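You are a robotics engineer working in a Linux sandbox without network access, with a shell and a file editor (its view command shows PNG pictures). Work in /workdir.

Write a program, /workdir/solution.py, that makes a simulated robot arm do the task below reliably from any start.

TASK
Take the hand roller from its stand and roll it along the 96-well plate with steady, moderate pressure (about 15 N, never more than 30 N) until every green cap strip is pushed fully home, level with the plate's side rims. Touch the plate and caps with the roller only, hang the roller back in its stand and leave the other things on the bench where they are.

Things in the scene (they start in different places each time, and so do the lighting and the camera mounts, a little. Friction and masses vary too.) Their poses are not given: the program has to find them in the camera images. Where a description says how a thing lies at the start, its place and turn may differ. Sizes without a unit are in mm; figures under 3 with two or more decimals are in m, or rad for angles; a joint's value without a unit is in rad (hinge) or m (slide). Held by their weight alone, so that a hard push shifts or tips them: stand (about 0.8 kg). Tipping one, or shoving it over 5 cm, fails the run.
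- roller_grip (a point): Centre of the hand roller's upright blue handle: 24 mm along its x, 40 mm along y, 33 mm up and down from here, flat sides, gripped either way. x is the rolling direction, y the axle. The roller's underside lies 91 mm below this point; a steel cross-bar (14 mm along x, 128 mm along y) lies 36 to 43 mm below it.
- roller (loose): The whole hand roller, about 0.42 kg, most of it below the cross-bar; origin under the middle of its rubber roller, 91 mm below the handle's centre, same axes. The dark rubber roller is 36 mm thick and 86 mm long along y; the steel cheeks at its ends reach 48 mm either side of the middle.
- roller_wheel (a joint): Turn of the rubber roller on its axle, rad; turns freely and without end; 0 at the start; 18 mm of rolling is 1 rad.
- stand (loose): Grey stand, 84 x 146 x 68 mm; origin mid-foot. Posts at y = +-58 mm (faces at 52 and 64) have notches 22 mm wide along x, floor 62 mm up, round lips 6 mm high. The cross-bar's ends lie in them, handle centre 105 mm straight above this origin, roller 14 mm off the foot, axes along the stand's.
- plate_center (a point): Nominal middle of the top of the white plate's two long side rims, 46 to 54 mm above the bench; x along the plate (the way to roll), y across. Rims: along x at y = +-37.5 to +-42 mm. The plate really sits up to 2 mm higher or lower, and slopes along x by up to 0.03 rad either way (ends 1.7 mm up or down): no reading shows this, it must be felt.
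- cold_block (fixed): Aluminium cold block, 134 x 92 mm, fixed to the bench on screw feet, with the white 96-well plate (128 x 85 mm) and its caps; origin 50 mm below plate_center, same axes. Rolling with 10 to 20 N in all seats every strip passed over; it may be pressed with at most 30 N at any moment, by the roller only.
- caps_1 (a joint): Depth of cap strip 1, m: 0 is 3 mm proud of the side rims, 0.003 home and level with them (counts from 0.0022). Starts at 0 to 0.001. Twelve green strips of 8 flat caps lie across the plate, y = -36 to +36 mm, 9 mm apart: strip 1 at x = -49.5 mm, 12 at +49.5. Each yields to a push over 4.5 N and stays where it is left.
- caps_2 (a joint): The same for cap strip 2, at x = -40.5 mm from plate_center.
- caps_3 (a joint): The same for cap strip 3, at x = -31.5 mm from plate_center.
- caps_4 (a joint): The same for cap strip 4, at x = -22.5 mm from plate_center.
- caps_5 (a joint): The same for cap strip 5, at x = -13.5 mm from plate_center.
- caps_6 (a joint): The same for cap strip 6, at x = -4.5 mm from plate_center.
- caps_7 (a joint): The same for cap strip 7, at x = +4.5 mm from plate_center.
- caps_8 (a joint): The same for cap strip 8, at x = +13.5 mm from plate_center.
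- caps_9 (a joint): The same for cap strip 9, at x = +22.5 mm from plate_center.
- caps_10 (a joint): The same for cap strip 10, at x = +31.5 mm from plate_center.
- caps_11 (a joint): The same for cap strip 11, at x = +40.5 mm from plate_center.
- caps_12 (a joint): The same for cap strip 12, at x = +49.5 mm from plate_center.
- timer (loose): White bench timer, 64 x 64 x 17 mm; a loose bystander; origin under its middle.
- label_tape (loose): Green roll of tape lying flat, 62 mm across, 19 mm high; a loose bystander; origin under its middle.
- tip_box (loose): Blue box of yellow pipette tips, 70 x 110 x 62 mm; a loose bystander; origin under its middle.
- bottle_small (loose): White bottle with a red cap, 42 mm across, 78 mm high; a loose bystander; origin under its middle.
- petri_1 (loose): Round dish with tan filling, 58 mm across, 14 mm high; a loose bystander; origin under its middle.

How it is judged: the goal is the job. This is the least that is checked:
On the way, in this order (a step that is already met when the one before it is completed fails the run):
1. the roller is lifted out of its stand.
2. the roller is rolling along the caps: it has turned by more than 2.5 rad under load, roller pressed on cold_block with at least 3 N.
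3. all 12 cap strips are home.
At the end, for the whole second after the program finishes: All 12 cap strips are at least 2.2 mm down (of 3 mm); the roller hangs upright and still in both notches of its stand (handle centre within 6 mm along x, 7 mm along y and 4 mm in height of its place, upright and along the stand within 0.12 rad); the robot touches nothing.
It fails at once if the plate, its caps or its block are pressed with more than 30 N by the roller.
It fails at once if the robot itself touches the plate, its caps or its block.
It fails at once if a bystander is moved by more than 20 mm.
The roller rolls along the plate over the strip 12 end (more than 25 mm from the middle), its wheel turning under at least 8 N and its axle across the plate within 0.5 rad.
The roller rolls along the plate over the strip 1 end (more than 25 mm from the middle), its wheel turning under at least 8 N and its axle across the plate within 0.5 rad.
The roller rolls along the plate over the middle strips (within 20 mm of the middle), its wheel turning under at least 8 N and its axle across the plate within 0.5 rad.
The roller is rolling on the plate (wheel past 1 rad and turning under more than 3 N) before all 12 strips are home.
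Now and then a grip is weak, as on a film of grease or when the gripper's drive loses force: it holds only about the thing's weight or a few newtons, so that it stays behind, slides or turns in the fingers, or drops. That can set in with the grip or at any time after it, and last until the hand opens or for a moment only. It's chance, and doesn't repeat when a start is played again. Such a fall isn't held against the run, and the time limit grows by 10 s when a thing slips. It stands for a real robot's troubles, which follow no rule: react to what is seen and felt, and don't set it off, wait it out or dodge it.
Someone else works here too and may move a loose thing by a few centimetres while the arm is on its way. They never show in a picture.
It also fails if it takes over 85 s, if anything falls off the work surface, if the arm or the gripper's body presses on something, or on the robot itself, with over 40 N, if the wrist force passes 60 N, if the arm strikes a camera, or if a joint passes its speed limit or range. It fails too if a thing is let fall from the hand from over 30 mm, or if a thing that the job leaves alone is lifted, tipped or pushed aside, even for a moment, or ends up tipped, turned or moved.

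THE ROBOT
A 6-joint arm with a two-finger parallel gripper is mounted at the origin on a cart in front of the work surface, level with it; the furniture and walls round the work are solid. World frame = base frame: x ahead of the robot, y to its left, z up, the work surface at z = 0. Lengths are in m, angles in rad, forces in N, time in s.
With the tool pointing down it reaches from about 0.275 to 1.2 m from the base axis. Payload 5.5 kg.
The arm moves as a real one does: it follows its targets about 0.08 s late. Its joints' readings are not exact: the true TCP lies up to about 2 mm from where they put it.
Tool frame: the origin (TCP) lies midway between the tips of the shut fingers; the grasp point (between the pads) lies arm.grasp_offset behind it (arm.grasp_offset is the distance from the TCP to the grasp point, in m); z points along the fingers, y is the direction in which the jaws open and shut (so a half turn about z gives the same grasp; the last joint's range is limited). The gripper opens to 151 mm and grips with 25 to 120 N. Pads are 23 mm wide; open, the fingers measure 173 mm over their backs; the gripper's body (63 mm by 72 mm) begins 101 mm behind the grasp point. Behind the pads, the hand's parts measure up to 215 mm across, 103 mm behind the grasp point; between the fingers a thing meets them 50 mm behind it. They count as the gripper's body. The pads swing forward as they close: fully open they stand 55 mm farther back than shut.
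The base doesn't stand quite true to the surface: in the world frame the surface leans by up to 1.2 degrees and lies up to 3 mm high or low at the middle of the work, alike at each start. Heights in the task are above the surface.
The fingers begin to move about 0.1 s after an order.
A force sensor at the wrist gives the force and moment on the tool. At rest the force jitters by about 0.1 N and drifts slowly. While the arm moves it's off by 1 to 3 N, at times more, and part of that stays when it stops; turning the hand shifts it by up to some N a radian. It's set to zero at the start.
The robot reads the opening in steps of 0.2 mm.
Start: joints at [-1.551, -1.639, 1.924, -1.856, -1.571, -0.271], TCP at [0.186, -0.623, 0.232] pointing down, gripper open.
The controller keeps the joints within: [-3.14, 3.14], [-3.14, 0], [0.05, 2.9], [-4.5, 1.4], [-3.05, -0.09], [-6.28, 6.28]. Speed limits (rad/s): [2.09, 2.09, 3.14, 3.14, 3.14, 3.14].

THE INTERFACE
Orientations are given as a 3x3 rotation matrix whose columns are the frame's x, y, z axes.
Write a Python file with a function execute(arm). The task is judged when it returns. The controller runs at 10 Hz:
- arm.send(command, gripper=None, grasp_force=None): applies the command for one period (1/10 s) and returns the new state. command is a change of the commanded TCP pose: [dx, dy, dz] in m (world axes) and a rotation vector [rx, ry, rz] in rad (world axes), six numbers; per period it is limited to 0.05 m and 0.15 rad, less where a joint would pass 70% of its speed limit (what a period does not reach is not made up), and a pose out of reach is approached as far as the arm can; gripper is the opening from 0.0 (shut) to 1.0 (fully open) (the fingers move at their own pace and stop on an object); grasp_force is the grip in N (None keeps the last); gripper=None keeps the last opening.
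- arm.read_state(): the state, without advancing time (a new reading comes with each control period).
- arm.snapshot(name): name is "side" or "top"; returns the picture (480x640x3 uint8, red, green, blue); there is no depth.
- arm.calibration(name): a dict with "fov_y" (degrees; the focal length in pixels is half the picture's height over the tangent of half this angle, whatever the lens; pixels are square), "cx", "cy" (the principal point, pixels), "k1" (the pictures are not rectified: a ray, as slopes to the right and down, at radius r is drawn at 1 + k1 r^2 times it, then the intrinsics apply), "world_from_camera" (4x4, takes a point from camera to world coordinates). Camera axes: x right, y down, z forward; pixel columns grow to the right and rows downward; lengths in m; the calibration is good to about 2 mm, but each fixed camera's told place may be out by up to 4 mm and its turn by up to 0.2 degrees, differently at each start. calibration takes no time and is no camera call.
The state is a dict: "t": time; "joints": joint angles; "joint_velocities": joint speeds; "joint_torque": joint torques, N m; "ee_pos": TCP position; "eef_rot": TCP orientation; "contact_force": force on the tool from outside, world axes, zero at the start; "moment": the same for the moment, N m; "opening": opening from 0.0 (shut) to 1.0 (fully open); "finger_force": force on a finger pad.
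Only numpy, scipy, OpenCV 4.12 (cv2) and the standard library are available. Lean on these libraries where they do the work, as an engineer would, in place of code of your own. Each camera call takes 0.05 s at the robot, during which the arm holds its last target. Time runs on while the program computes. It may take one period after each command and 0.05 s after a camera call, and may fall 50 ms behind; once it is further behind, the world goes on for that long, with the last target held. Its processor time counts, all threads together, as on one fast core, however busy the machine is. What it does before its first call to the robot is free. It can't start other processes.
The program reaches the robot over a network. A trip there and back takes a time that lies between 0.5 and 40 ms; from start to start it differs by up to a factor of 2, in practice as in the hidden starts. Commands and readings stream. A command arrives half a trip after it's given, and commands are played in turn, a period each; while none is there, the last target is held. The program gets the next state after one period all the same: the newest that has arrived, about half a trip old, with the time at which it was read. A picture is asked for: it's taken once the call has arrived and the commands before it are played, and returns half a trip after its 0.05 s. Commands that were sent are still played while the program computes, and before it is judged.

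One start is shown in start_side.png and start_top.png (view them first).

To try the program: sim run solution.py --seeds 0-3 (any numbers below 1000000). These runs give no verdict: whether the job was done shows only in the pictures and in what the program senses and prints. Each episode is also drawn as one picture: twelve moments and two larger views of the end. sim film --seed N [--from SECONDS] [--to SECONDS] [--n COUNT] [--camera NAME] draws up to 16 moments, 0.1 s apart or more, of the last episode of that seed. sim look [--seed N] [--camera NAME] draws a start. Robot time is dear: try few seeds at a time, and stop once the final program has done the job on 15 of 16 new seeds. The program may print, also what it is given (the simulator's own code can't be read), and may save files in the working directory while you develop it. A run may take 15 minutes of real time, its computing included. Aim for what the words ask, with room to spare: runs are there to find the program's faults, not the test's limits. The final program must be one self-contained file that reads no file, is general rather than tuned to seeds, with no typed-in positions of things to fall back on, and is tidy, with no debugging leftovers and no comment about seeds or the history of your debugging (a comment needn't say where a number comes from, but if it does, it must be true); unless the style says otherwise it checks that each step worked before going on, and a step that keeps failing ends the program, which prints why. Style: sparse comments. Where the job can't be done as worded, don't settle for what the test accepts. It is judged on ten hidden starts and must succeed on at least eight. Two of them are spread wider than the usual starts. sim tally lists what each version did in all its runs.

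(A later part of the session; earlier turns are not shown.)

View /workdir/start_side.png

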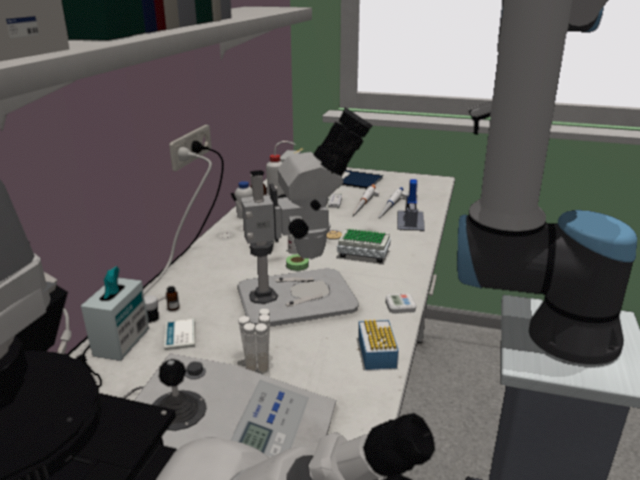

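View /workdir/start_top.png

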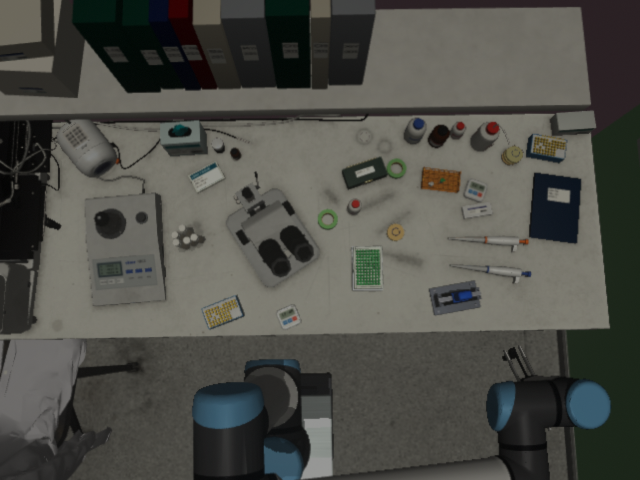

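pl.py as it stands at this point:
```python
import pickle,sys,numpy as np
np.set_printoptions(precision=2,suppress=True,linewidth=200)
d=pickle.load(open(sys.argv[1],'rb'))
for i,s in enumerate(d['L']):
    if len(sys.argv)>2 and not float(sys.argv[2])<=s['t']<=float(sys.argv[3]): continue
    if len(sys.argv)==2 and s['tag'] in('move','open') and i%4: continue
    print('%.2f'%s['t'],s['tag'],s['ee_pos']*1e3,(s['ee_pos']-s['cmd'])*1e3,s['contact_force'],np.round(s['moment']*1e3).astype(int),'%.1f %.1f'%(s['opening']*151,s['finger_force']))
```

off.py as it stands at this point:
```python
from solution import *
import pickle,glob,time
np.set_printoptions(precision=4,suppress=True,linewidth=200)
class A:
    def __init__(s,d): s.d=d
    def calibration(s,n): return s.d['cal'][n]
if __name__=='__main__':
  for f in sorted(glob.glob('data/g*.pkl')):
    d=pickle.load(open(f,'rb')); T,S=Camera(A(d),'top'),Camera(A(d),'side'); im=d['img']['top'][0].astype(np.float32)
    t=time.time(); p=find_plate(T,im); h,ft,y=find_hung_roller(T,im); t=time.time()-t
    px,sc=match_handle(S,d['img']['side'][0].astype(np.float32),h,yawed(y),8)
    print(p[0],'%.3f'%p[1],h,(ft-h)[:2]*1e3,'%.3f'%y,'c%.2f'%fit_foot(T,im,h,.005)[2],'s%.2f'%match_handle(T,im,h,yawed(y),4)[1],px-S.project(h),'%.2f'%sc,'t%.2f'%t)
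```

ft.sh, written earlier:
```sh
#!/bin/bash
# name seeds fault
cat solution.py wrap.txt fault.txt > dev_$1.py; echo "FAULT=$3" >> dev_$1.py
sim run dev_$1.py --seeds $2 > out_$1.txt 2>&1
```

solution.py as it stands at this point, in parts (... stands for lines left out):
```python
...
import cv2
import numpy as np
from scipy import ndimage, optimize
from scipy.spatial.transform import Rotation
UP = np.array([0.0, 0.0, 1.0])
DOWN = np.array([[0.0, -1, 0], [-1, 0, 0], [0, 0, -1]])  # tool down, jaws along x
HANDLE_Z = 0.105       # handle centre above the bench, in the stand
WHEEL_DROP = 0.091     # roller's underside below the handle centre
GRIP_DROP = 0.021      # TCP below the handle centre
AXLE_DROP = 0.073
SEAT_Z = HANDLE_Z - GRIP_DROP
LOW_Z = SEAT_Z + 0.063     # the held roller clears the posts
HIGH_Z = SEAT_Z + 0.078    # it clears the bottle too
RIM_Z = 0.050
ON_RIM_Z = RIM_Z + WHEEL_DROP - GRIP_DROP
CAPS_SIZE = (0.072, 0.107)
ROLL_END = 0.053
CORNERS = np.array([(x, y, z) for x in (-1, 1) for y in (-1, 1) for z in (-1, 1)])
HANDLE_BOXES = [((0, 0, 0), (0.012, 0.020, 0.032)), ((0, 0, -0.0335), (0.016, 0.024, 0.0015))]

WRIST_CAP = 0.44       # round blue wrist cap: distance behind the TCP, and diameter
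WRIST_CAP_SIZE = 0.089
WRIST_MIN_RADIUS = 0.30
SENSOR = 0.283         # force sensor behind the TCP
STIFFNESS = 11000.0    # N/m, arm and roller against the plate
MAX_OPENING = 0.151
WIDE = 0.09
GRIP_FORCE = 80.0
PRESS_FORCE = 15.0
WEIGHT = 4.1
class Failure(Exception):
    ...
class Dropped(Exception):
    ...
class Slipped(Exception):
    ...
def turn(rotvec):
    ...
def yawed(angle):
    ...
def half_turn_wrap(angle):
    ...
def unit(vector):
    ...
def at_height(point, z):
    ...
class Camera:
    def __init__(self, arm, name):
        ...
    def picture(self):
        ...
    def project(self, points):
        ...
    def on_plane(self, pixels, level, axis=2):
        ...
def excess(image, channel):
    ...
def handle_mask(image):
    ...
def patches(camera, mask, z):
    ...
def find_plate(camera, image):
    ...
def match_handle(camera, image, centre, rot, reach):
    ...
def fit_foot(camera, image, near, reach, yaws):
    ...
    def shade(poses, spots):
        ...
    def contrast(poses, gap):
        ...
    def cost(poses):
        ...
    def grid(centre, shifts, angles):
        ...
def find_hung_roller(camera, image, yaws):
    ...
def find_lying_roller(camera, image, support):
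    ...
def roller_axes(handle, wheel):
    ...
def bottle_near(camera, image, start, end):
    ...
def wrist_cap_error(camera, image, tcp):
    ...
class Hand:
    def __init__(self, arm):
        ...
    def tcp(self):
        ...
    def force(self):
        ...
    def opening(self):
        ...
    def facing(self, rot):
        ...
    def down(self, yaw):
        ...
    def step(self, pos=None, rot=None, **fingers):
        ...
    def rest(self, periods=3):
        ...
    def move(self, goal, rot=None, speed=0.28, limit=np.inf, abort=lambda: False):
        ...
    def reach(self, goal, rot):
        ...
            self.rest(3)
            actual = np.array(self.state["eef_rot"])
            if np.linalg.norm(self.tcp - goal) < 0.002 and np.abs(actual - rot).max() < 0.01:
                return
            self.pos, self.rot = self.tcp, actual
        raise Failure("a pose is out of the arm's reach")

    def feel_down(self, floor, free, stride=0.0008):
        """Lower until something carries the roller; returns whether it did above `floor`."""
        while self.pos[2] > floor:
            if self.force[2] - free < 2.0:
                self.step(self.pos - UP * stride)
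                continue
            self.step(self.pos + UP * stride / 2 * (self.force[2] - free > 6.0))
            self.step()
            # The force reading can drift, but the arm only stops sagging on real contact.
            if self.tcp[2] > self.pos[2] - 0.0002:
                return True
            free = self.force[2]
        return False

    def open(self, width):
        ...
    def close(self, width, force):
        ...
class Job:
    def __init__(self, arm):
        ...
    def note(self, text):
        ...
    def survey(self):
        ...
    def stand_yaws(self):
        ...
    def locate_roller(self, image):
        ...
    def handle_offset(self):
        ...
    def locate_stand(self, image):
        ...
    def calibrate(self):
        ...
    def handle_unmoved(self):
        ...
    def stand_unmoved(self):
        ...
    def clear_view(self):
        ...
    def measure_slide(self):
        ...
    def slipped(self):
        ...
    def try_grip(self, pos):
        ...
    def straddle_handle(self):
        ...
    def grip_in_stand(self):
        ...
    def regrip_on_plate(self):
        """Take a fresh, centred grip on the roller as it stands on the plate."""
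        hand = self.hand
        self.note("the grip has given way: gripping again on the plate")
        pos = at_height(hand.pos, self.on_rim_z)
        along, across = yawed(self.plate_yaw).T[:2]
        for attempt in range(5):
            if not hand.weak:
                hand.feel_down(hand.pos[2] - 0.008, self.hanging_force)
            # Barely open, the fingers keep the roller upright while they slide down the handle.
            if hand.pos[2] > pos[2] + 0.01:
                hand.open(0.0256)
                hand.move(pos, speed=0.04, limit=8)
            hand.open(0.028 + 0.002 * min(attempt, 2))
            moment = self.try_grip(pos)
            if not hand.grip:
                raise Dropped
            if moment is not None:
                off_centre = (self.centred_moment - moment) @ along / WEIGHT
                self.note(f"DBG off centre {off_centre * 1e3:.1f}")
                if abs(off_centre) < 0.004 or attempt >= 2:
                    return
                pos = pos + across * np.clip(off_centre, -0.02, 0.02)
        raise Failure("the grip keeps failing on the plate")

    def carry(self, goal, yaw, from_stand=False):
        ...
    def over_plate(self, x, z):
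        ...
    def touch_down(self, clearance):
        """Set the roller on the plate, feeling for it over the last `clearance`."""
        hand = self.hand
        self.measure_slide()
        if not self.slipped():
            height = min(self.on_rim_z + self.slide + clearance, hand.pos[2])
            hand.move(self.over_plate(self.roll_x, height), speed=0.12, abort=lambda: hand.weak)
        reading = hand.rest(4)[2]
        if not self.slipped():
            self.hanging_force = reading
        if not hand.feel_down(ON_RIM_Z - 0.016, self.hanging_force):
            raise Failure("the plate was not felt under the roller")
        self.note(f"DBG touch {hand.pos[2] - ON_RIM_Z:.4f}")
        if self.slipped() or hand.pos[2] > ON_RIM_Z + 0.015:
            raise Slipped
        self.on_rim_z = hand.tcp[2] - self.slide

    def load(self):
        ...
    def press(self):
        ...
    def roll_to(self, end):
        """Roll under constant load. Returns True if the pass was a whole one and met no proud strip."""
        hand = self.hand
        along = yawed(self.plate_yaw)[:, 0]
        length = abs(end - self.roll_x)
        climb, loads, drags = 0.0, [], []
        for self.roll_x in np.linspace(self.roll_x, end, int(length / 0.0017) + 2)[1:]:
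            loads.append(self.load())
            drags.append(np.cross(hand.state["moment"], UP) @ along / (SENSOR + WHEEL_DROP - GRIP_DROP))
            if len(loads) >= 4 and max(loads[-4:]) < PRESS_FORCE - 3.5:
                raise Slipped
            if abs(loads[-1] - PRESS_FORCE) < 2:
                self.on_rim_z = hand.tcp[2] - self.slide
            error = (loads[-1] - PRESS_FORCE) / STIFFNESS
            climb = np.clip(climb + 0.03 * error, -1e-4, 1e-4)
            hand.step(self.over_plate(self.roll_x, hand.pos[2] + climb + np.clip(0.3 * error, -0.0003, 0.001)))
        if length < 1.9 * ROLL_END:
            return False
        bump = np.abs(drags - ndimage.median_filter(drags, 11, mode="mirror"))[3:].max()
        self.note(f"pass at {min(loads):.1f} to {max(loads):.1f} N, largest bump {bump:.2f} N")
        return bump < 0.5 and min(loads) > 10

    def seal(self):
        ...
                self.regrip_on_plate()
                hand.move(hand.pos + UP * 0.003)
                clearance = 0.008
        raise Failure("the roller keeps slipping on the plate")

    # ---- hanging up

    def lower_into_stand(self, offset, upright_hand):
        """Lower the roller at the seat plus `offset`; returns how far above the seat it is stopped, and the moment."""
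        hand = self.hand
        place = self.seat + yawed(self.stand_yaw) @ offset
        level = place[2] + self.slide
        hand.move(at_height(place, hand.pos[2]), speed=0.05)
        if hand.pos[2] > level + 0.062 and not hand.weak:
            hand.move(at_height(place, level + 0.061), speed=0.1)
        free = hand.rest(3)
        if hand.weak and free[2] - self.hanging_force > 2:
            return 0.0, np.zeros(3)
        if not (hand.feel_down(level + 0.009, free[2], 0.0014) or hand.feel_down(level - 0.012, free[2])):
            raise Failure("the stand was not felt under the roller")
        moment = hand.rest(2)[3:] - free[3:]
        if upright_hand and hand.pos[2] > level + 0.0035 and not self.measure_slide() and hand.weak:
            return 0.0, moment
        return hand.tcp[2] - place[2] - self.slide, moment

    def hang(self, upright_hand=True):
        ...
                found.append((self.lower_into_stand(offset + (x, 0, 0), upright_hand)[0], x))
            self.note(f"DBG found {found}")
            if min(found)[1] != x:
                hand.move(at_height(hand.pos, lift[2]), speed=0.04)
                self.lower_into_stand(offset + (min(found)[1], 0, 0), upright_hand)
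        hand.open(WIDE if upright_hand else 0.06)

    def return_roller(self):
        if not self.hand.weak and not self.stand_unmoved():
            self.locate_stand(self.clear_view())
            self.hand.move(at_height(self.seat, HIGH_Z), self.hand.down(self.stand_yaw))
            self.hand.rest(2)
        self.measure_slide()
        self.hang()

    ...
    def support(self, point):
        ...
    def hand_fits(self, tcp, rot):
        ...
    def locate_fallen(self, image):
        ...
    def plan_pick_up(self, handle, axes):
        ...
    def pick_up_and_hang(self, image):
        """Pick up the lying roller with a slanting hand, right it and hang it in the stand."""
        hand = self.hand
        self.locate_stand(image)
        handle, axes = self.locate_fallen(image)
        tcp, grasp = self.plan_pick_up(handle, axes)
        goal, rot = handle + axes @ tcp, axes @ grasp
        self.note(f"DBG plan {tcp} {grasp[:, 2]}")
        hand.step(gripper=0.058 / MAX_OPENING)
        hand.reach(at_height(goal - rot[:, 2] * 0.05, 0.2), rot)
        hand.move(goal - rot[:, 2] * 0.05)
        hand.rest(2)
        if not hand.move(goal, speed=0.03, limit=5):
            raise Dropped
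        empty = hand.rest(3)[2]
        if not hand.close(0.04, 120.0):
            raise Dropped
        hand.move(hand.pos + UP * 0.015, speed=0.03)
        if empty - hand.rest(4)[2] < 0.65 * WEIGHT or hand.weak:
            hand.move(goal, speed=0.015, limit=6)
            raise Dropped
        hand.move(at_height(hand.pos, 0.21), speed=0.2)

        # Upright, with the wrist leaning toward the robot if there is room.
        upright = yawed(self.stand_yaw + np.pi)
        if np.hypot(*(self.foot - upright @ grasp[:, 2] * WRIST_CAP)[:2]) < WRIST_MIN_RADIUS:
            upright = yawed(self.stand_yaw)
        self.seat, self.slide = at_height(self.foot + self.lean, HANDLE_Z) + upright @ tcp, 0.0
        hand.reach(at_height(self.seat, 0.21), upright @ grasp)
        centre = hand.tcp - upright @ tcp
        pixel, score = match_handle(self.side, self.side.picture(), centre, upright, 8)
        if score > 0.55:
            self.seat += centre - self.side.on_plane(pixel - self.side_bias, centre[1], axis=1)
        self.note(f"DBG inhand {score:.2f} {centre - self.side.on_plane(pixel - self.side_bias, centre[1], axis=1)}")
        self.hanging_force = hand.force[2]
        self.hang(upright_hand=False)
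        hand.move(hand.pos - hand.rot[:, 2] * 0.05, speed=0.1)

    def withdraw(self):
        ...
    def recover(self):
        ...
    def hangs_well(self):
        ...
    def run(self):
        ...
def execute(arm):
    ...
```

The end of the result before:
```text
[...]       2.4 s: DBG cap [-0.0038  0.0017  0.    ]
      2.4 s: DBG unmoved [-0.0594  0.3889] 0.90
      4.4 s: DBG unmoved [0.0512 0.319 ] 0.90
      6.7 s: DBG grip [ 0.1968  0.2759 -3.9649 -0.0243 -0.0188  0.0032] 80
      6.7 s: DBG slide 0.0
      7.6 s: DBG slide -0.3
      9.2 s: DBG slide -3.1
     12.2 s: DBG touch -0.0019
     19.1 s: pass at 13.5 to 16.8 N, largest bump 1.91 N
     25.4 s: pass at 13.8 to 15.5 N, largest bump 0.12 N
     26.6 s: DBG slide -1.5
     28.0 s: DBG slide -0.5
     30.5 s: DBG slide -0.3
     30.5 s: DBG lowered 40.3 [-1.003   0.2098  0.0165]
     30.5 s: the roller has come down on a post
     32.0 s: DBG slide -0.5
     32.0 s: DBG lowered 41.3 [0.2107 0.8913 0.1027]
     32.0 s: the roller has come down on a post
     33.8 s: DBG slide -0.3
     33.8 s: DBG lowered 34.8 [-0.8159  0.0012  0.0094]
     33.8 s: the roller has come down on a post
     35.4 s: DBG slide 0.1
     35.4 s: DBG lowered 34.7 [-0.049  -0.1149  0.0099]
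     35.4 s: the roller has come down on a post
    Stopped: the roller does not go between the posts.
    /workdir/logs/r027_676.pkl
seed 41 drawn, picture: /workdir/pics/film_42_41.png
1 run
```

```bash
cd /workdir; python3 pl.py logs/r027_676.pkl 29.5 35.5; cat > c7.py <<'E'
from off import *
for f in sorted(glob.glob('logs/r02[789]*')):
    L=[s for s in pickle.load(open(f,'rb'))['L'] if s['tag'].startswith('roll_to')][8:58]
    R=L[0]['eef_rot']@DOWN; F=np.array([s['contact_force'] for s in L])@R;M=np.array([s['moment'] for s in L])@R
    print(np.linalg.lstsq(np.c_[M[:,1],np.ones(len(F))],F[:,0],rcond=None)[0][0]**-1)
E
python3 c7.py
```

```text
29.59 feel_down<lower_into_stand [ 468.97 -465.24  132.27] [-0.17  0.29  0.94] [ 0.2  -0.32 -4.03] [-49 -24   3] 21.8 80.1
29.69 feel_down<lower_into_stand [ 468.97 -465.24  130.87] [-0.17  0.3   0.94] [ 0.12 -0.33 -3.93] [-54 -21  -1] 21.8 80.1
29.79 feel_down<lower_into_stand [ 468.97 -465.24  129.47] [-0.17  0.29  0.94] [-0.01 -0.35 -3.88] [-41 -20   0] 21.8 80.1
29.89 feel_down<lower_into_stand [ 468.97 -465.24  128.07] [-0.17  0.3   0.94] [ 0.29 -0.41 -3.77] [-42 -21  -6] 21.8 80.1
29.99 feel_down<lower_into_stand [ 468.97 -465.24  126.67] [-0.17  0.3   0.94] [ 0.21 -0.48 -4.05] [-59 -15  -1] 21.8 80.1
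30.09 feel_down<lower_into_stand [ 469.   -465.33  125.36] [-0.15  0.21  1.03] [-0.65 -0.91 -0.77] [-122  237   16] 21.8 80.2
30.19 feel_down<lower_into_stand [ 469.05 -465.65  124.46] [-0.09 -0.11  0.13] [-0.39 -2.76 -1.73] [-1075   175    13] 21.8 80.3
30.29 feel_down<lower_into_stand [ 469.06 -465.73  124.32] [-0.08 -0.19 -0.01] [-0.25 -2.45 -1.47] [-1018   192    15] 21.8 80.2
30.39 rest<lower_into_stand [ 469.06 -465.75  124.34] [-0.08 -0.21  0.01] [-0.21 -2.55 -1.95] [-1049   182    13] 21.8 80.2
30.49 rest<lower_into_stand [ 469.06 -465.75  124.34] [-0.08 -0.21  0.02] [-0.49 -2.63 -1.75] [-1041   191    17] 21.8 80.2
30.66 move<hang [ 469.   -465.62  124.59] [-0.14 -0.08 -1.73] [-0.29 -2.2  -3.39] [-864  197   16] 21.8 80.0
30.76 move<hang [ 468.97 -465.3   126.1 ] [-0.18  0.24 -2.22] [-0.22 -0.21 -3.74] [-16 -12   5] 21.8 80.0
30.86 move<lower_into_stand [ 468.98 -464.91  127.78] [-0.01 -1.87 -0.55] [ 0.21 -0.85 -3.18] [-189  -40    6] 21.8 80.0
30.96 move<lower_into_stand [ 468.84 -462.68  128.  ] [-0.   -2.14 -0.32] [-0.13 -0.17 -3.72] [-43 -20   3] 21.8 80.0
31.06 rest<lower_into_stand [ 468.74 -460.8   128.12] [-0.1  -0.26 -0.21] [-0.31 -1.16 -3.51] [-537  -66   14] 21.8 80.0
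31.16 rest<lower_into_stand [ 468.72 -460.52  128.14] [-0.11  0.03 -0.19] [ 0.03 -2.41 -3.57] [-936  -82    9] 21.8 80.0
31.26 rest<lower_into_stand [ 468.72 -460.53  128.13] [-0.12  0.01 -0.19] [-0.01 -2.38 -3.84] [-933  -86   13] 21.8 80.0
31.36 feel_down<lower_into_stand [ 468.75 -460.59  127.94] [-0.08 -0.04  1.01] [ 0.29 -2.21 -2.97] [-819  -87   16] 21.8 80.0
31.46 feel_down<lower_into_stand [ 468.75 -460.59  126.71] [-0.08 -0.04  1.19] [ 0.05 -2.35 -3.47] [-930 -100   27] 21.8 80.0
31.56 feel_down<lower_into_stand [ 468.84 -460.94  125.65] [-0.   -0.4   1.52] [-1.86 -3.17  3.62] [-1030   590   106] 21.8 81.0
31.66 feel_down<lower_into_stand [ 468.91 -461.31  125.07] [ 0.07 -0.76  0.24] [-2.54 -2.78  7.05] [-707 1069  142] 21.8 81.7
31.76 feel_down<lower_into_stand [ 468.88 -461.15  125.28] [ 0.05 -0.6   0.45] [-2.02 -2.42  4.28] [-670  833  117] 21.8 81.4
31.86 rest<lower_into_stand [ 468.88 -461.13  125.33] [ 0.04 -0.59  0.5 ] [-2.26 -2.44  4.38] [-729  801  113] 21.8 81.4
31.96 rest<lower_into_stand [ 468.88 -461.13  125.33] [ 0.04 -0.58  0.5 ] [-2.07 -2.62  4.19] [-724  807  114] 21.8 81.4
32.12 move<hang [ 468.82 -460.98  125.56] [-0.02 -0.43 -1.27] [-1.21 -2.2   1.18] [-619  473   80] 21.8 80.9
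32.23 move<hang [ 468.72 -460.56  126.83] [-0.11 -0.02 -2.  ] [-0.28 -2.05 -4.14] [-815  -38   16] 21.8 80.0
32.33 move<lower_into_stand [ 468.71 -460.97  128.39] [-0.28  2.08 -0.44] [-0.12 -0.2  -3.21] [-14 -17   6] 21.8 80.0
32.42 move<lower_into_stand [ 468.85 -462.93  128.53] [-0.29  2.61 -0.3 ] [-0.01 -0.62 -4.12] [-24 -11  -3] 21.8 80.0
32.52 rest<lower_into_stand [ 468.96 -464.99  128.48] [-0.18  0.55 -0.35] [-0.14 -0.94 -4.29] [-170  -12    2] 21.8 80.0
32.62 rest<lower_into_stand [ 468.97 -465.27  128.44] [-0.18  0.27 -0.38] [-0.29 -0.28 -4.21] [-41 -18  -2] 21.8 80.0
32.73 rest<lower_into_stand [ 468.97 -465.25  128.44] [-0.18  0.29 -0.39] [-0.27 -0.21 -4.12] [-40   2  -3] 21.8 80.0
32.83 feel_down<lower_into_stand [ 469.   -465.29  128.25] [-0.14  0.25  0.82] [-0.11 -0.08 -3.71] [-57 -17   3] 21.8 80.0
32.92 feel_down<lower_into_stand [ 469.   -465.27  127.01] [-0.15  0.26  0.98] [-0.25  0.07 -3.74] [-39  -9  -9] 21.8 80.0
33.02 feel_down<lower_into_stand [ 468.98 -465.24  125.58] [-0.17  0.29  0.95] [-0.22 -0.04 -3.71] [-33 -13  -5] 21.8 80.0
33.12 feel_down<lower_into_stand [ 468.98 -465.28  124.2 ] [-0.17  0.26  0.97] [-0.01 -0.69 -3.11] [-259    5    2] 21.8 80.0
33.23 feel_down<lower_into_stand [ 469.   -465.43  122.9 ] [-0.14  0.1   1.07] [-0.33 -1.85 -3.19] [-668   16   -7] 21.8 80.0
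33.33 feel_down<lower_into_stand [ 469.01 -465.48  121.53] [-0.13  0.05  1.11] [ 0.01 -1.88 -3.35] [-703   13   -6] 21.8 80.0
33.42 feel_down<lower_into_stand [ 469.03 -465.59  120.21] [-0.11 -0.05  1.18] [-0.81 -2.78  0.41] [-899  259   17] 21.8 80.4
33.52 feel_down<lower_into_stand [ 469.04 -465.59  119.07] [-0.1  -0.05  0.04] [-0.02 -2.07 -4.06] [-836  -72    3] 21.8 80.1
33.62 feel_down<lower_into_stand [ 469.02 -465.53  118.83] [-0.13  0.01 -0.2 ] [-0.14 -2.21 -3.7 ] [-891  -29   18] 21.8 80.1
33.73 rest<lower_into_stand [ 469.02 -465.53  118.83] [-0.12  0.   -0.19] [-0.11 -2.25 -3.8 ] [-870  -17   11] 21.8 80.1
33.83 rest<lower_into_stand [ 469.02 -465.53  118.84] [-0.12  0.   -0.19] [-0.23 -2.32 -3.77] [-856   -7    7] 21.8 80.1
33.99 move<hang [ 469.   -465.49  118.98] [-0.14  0.05 -1.09] [ 0.15 -2.4  -4.38] [-921  -95   -4] 21.8 80.1
34.09 move<hang [ 468.97 -465.43  119.98] [-0.17  0.1  -2.01] [ 0.07 -1.99 -4.37] [-767  -61    3] 21.8 80.1
34.19 move<hang [ 468.99 -465.36  121.63] [-0.16  0.17 -1.4 ] [-0.32 -0.93 -3.95] [-349   -6   -8] 21.8 80.1
34.29 move<lower_into_stand [ 469.05 -464.98  122.65] [ 0.06 -1.94 -0.38] [ 0.16 -2.25 -4.07] [-865  -35  -10] 21.8 80.1
34.39 move<lower_into_stand [ 468.86 -462.95  122.85] [ 0.03 -2.4  -0.18] [-0.25 -2.42 -4.23] [-907   47   -6] 21.8 80.0
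34.49 rest<lower_into_stand [ 468.71 -460.79  122.8 ] [-0.13 -0.24 -0.23] [-0.41 -1.53 -4.29] [-627   41    9] 21.8 80.0
34.59 rest<lower_into_stand [ 468.69 -460.49  122.81] [-0.14  0.05 -0.22] [-0.36 -2.39 -4.37] [-870   38   -4] 21.8 80.0
34.69 rest<lower_into_stand [ 468.69 -460.51  122.81] [-0.15  0.04 -0.22] [-0.12 -2.27 -4.46] [-864   42    9] 21.8 80.0
34.79 feel_down<lower_into_stand [ 468.72 -460.57  122.61] [-0.12 -0.02  0.98] [-0.45 -2.46 -3.45] [-830   37   -8] 21.8 80.0
34.89 feel_down<lower_into_stand [ 468.74 -460.6   121.42] [-0.1  -0.05  1.19] [-0.31 -2.51 -3.65] [-923   22  -10] 21.8 80.0
34.99 feel_down<lower_into_stand [ 468.76 -460.73  120.12] [-0.08 -0.19  1.3 ] [-0.77 -3.49  1.05] [-1127   324    20] 21.8 80.6
35.09 feel_down<lower_into_stand [ 468.91 -461.16  119.47] [ 0.07 -0.61  0.65] [-1.68 -2.76 -0.15] [-160  522    7] 21.8 80.3
35.19 feel_down<lower_into_stand [ 468.74 -460.58  118.71] [-0.1  -0.03 -0.11] [ 0.12 -2.21 -4.17] [-875  -94    3] 21.8 80.1
35.29 rest<lower_into_stand [ 468.73 -460.57  118.67] [-0.1  -0.03 -0.16] [ 0.25 -2.36 -3.89] [-908  -85    8] 21.8 80.1
35.39 rest<lower_into_stand [ 468.73 -460.57  118.67] [-0.1  -0.03 -0.16] [ 0.2  -2.39 -3.81] [-916  -75   12] 21.8 80.1
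-0.438521271098084
-0.45103903084245506
-0.4363188448309889
```

```bash
cd /workdir; cat > edit8.py <<'E'
s=open('solution.py').read()
def rep(a,b):
    global s
    assert s.count(a)>=1,a
    s=s.replace(a,b)
def between(a,b,new):
    global s
    i=s.index(a); j=s.index(b,i); s=s[:i]+new+s[j:]
between('    def feel_down','    def open(','''    def feel_down(self, floor, free, stride=0.0008, yields=0):
        """Lower until something carries the roller; returns whether it did above `floor`.

        `free` is the force reading without contact. The hand gives way to a sideways push up to `yields` times.
        """
        free = np.array(free[:3])
        while self.pos[2] > floor:
            push = self.force - free
            if yields and np.hypot(*push[:2]) > max(1.3, 0.6 * push[2]):
                yields -= 1
                self.step(self.pos + 0.0015 * unit(at_height(push, 0.0)))
                self.rest(2)
                if self.force[2] - free[2] < 1.0:
                    free[:2] = self.force[:2]
            elif push[2] < 2.0:
                self.step(self.pos - UP * stride)
            else:
                self.step(self.pos + UP * (stride / 2 if push[2] > 6.0 else 0.0))
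                self.step()
                # The force reading can drift, but the arm only stops sagging on real contact.
                if self.tcp[2] > self.pos[2] - 0.0002:
                    return True
                free[2] = self.force[2]
        return False

''')
rep("SENSOR = 0.283         # force sensor behind the TCP","WHEEL_LEVER = 0.44     # from the force sensor down to the held roller's underside")
rep("(SENSOR + WHEEL_DROP - GRIP_DROP)","WHEEL_LEVER")
rep("bump < 0.5","bump < 0.45")
rep("hand.feel_down(hand.pos[2] - 0.008, self.hanging_force)","hand.feel_down(hand.pos[2] - 0.008, UP * self.hanging_force)")
rep("hand.feel_down(ON_RIM_Z - 0.016, self.hanging_force)","hand.feel_down(ON_RIM_Z - 0.016, UP * self.hanging_force)")
between("    def lower_into_stand","    def return_roller",'''    def lower_into_stand(self, upright_hand):
        """Lower the roller; returns how far above the seat it stops, and the change of force and moment."""
        hand = self.hand
        level = self.seat[2] + self.slide
        if hand.pos[2] > level + 0.058 and not hand.weak:
            hand.move(at_height(hand.pos, level + 0.056), speed=0.12)
        free = hand.rest(3)
        if hand.weak and free[2] - self.hanging_force > 2:
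            return 0.0, None
        if not (hand.feel_down(level + 0.009, free, 0.0014, yields=6)
                or hand.feel_down(level - 0.012, free, yields=4)):
            raise Failure("the stand was not felt under the roller")
        if upright_hand and hand.pos[2] > level + 0.0035 and not self.measure_slide() and hand.weak:
            return 0.0, None
        return hand.tcp[2] - self.seat[2] - self.slide, hand.rest(2) - free

    def hang(self, upright_hand=True):
        """From above the stand, seat the cross-bar in the notches and let go."""
        hand = self.hand
        along, across = yawed(self.stand_yaw).T[:2]
        for _ in range(4):
            height, push = self.lower_into_stand(upright_hand)
            self.note(f"DBG lowered {height * 1e3:.1f} {push} {(hand.pos - self.seat) * 1e3}")
            if height < 0.02:
                break
            self.note("the roller has come down on a post")
            lever = WHEEL_LEVER if upright_hand else 0.07 - (WHEEL_LEVER - 0.07) * hand.rot[2, 2]
            side = np.sign(push[3:] @ along - (lever + 0.05) * push[:3] @ across)
            hand.move(hand.pos + UP * 0.004, speed=0.03)
            hand.move(hand.pos - across * side * 0.004, speed=0.03)
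        else:
            raise Failure("the roller does not go between the posts")
        if height > (0.0035 if upright_hand else 0.0065):
            self.note("feeling for the notches")
            above = hand.pos + UP * 0.008

            def probe(x):
                hand.move(at_height(hand.pos, above[2]), speed=0.04)
                hand.move(above + along * x, speed=0.04)
                return self.lower_into_stand(upright_hand)[0], x

            lowest = min((height - 0.0015, 0.0), probe(0.005), probe(-0.005))[1]
            if lowest >= 0:
                probe(lowest)
        hand.open(WIDE if upright_hand else 0.06)

''')
rep("        self.hanging_force = hand.force[2]\n","        self.hanging_force = hand.force[2]\n        hand.move(self.seat + UP * 0.07)\n")
rep("hand.move(goal, speed=0.03, limit=5)","hand.move(goal, speed=0.04, limit=5)")
open('solution.py','w').write(s)
E
python3 edit8.py
for v in "N .006,.007 41" "M -.009,-.011 42" "O .010,0 43"; do set -- $v
cat solution.py wrap.txt > dev_$1.py; cat >> dev_$1.py <<E
def rr(self):
    self.hand.move(self.hand.pos+yawed(self.stand_yaw)@[$2,0]); self.measure_slide(); self.hang()
Job.return_roller=rr
E
sim run dev_$1.py --seeds $3 > out_$1.txt & done;  ./ft.sh B 22 "('move<carry<run',12,.0243,5)" & wait; cat out_[MNOB].txt | grep -v -e ends -e unmoved -e slide
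```

```text
seed 22: ran (75.03 s, 0.06 s of it while the program computed)
  peaks (forces smoothed over 0.04 s; joint_speed as a share of its limit): {'wrist_N': 13.83, 'joint_speed': 0.21}
  printed:
      0.0 s: DBG handle [ 0.6223 -0.3338  0.105 ] off [-0.9627  2.5491] yaw 0.033 side 0.87
      3.5 s: DBG cap [-0.003  -0.0008 -0.    ]
      7.8 s: DBG grip [-0.1979 -0.0614 -4.9401 -0.0319 -0.004   0.0069] 80
    INJECT 9.3417
     10.7 s: DBG touch 0.0274
     10.7 s: the grip has given way: gripping again on the plate
     14.0 s: DBG grip [ 0.0445  0.0828 -4.5217 -0.0199  0.0692  0.0044] 80
     14.0 s: DBG off centre -3.9
     16.0 s: DBG touch 0.0038
     23.4 s: pass at 13.4 to 16.1 N, largest bump 1.46 N
     29.9 s: pass at 14.4 to 18.0 N, largest bump 0.76 N
     36.2 s: pass at 13.7 to 15.6 N, largest bump 0.59 N
     42.7 s: pass at 14.3 to 18.1 N, largest bump 0.86 N
     49.0 s: pass at 13.8 to 15.5 N, largest bump 0.61 N
     55.5 s: pass at 13.9 to 18.1 N, largest bump 0.90 N
     58.2 s: DBG standdiff 0.011
     60.6 s: DBG lowered 40.4 [-1.2824  2.6329 11.315   0.5885  0.6946 -0.045 ] [ 0.   0.  39.9]
     60.6 s: the roller has come down on a post
     65.0 s: DBG lowered 4.9 [-2.1175  1.2772 11.2398  0.6426  0.8908  0.0606] [-0.1309  3.9979  4.5   ]
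     65.0 s: feeling for the notches
     73.4 s: DBG handle [ 0.6286 -0.3331  0.105 ] off [ 3.5171 -0.2759] yaw 0.033 side 0.87
    Stopped: some strips still stand proud after repeated passes.
    /workdir/logs/r034_979.pkl
seed 22 drawn, picture: /workdir/pics/film_48_22.png
1 run
seed 42: ran (47.25 s, 0.17 s of it while the program computed)
  peaks (forces smoothed over 0.04 s; joint_speed as a share of its limit): {'wrist_N': 17.12, 'joint_speed': 0.22}
  printed:
      0.0 s: DBG handle [ 0.461  -0.4933  0.105 ] off [2.4364 1.4192] yaw -0.021 side 0.90
      2.3 s: DBG cap [-0.0002 -0.0012  0.    ]
      6.6 s: DBG grip [-0.3502  0.0117 -3.9307 -0.0405 -0.0137 -0.0099] 80
     11.7 s: DBG touch 0.0013
     18.7 s: pass at 12.9 to 16.4 N, largest bump 1.39 N
     25.0 s: pass at 14.5 to 16.2 N, largest bump 0.08 N
     31.4 s: DBG lowered 35.8 [-0.3163  2.5194 13.2825  0.4581  0.0857 -0.0317] [-7.7614 -8.434  35.    ]
     31.4 s: the roller has come down on a post
     35.2 s: DBG lowered 5.0 [ 1.6325  0.1156  4.472   0.4335 -0.6283 -0.0923] [-7.676  -4.4349  5.    ]
     35.2 s: feeling for the notches
     45.6 s: DBG handle [ 0.4602 -0.4965  0.105 ] off [ 0.2856 -4.9533] yaw -0.066 side 0.88
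     45.6 s: all strips are home and the roller hangs in its stand
    /workdir/logs/r033_921.pkl
seed 42 drawn, picture: /workdir/pics/film_47_42.png
1 run
seed 41: ran (46.12 s, 0.06 s of it while the program computed)
  peaks (forces smoothed over 0.04 s; joint_speed as a share of its limit): {'wrist_N': 13.65, 'joint_speed': 0.2}
  printed:
      0.0 s: DBG handle [ 0.4598 -0.4712  0.105 ] off [-0.431   1.6067] yaw 0.062 side 0.92
      2.4 s: DBG cap [-0.0038  0.0016 -0.    ]
      6.7 s: DBG grip [ 0.1095  0.1126 -4.0085 -0.0252 -0.019   0.0136] 80
     12.2 s: DBG touch -0.0018
     19.1 s: pass at 13.9 to 17.0 N, largest bump 1.56 N
     25.4 s: pass at 13.7 to 15.6 N, largest bump 0.09 N
     30.6 s: DBG lowered 40.5 [-0.1447 -1.617   1.5253 -0.8316  0.2171  0.021 ] [ 5.5567  7.3568 40.6   ]
     30.6 s: the roller has come down on a post
     32.1 s: DBG lowered 41.5 [-1.8316 -0.4994  7.2261  0.1458  0.7211  0.0898] [ 5.3099 11.3492 41.1   ]
     32.1 s: the roller has come down on a post
     37.1 s: DBG lowered 5.6 [-3.3895  1.7304  8.839   0.8119  1.4797 -0.0076] [5.5387 4.3722 5.5   ]
     37.1 s: feeling for the notches
     44.5 s: DBG handle [ 0.4648 -0.4685  0.105 ] off [1.2364 4.161 ] yaw 0.072 side 0.93
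     44.5 s: all strips are home and the roller hangs in its stand
    /workdir/logs/r032_676.pkl
seed 41 drawn, picture: /workdir/pics/film_45_41.png
1 run
seed 43: ran (43.34 s, 0.07 s of it while the program computed)
  peaks (forces smoothed over 0.04 s; joint_speed as a share of its limit): {'wrist_N': 13.42, 'joint_speed': 0.21}
  printed:
      0.0 s: DBG handle [ 0.5127 -0.4255  0.105 ] off [-1.1981  2.3646] yaw -0.038 side 0.87
      2.7 s: DBG cap [-0.0006  0.0025 -0.    ]
      7.0 s: DBG grip [-0.1479 -0.1509 -4.2771 -0.0451 -0.0235  0.011 ] 80
     12.8 s: DBG touch -0.0036
     19.8 s: pass at 14.0 to 17.3 N, largest bump 1.64 N
     26.1 s: pass at 13.5 to 15.6 N, largest bump 0.08 N
     33.9 s: DBG lowered 6.4 [-1.1664  1.7561 10.0161  0.6999  0.3651  0.0089] [ 9.9927 -0.3826  6.    ]
     33.9 s: feeling for the notches
     41.7 s: DBG handle [ 0.5185 -0.4283  0.105 ] off [ 4.1288 -0.365 ] yaw -0.027 side 0.86
     41.7 s: all strips are home and the roller hangs in its stand
    /workdir/logs/r031_997.pkl
seed 43 drawn, picture: /workdir/pics/film_46_43.png
1 run
```

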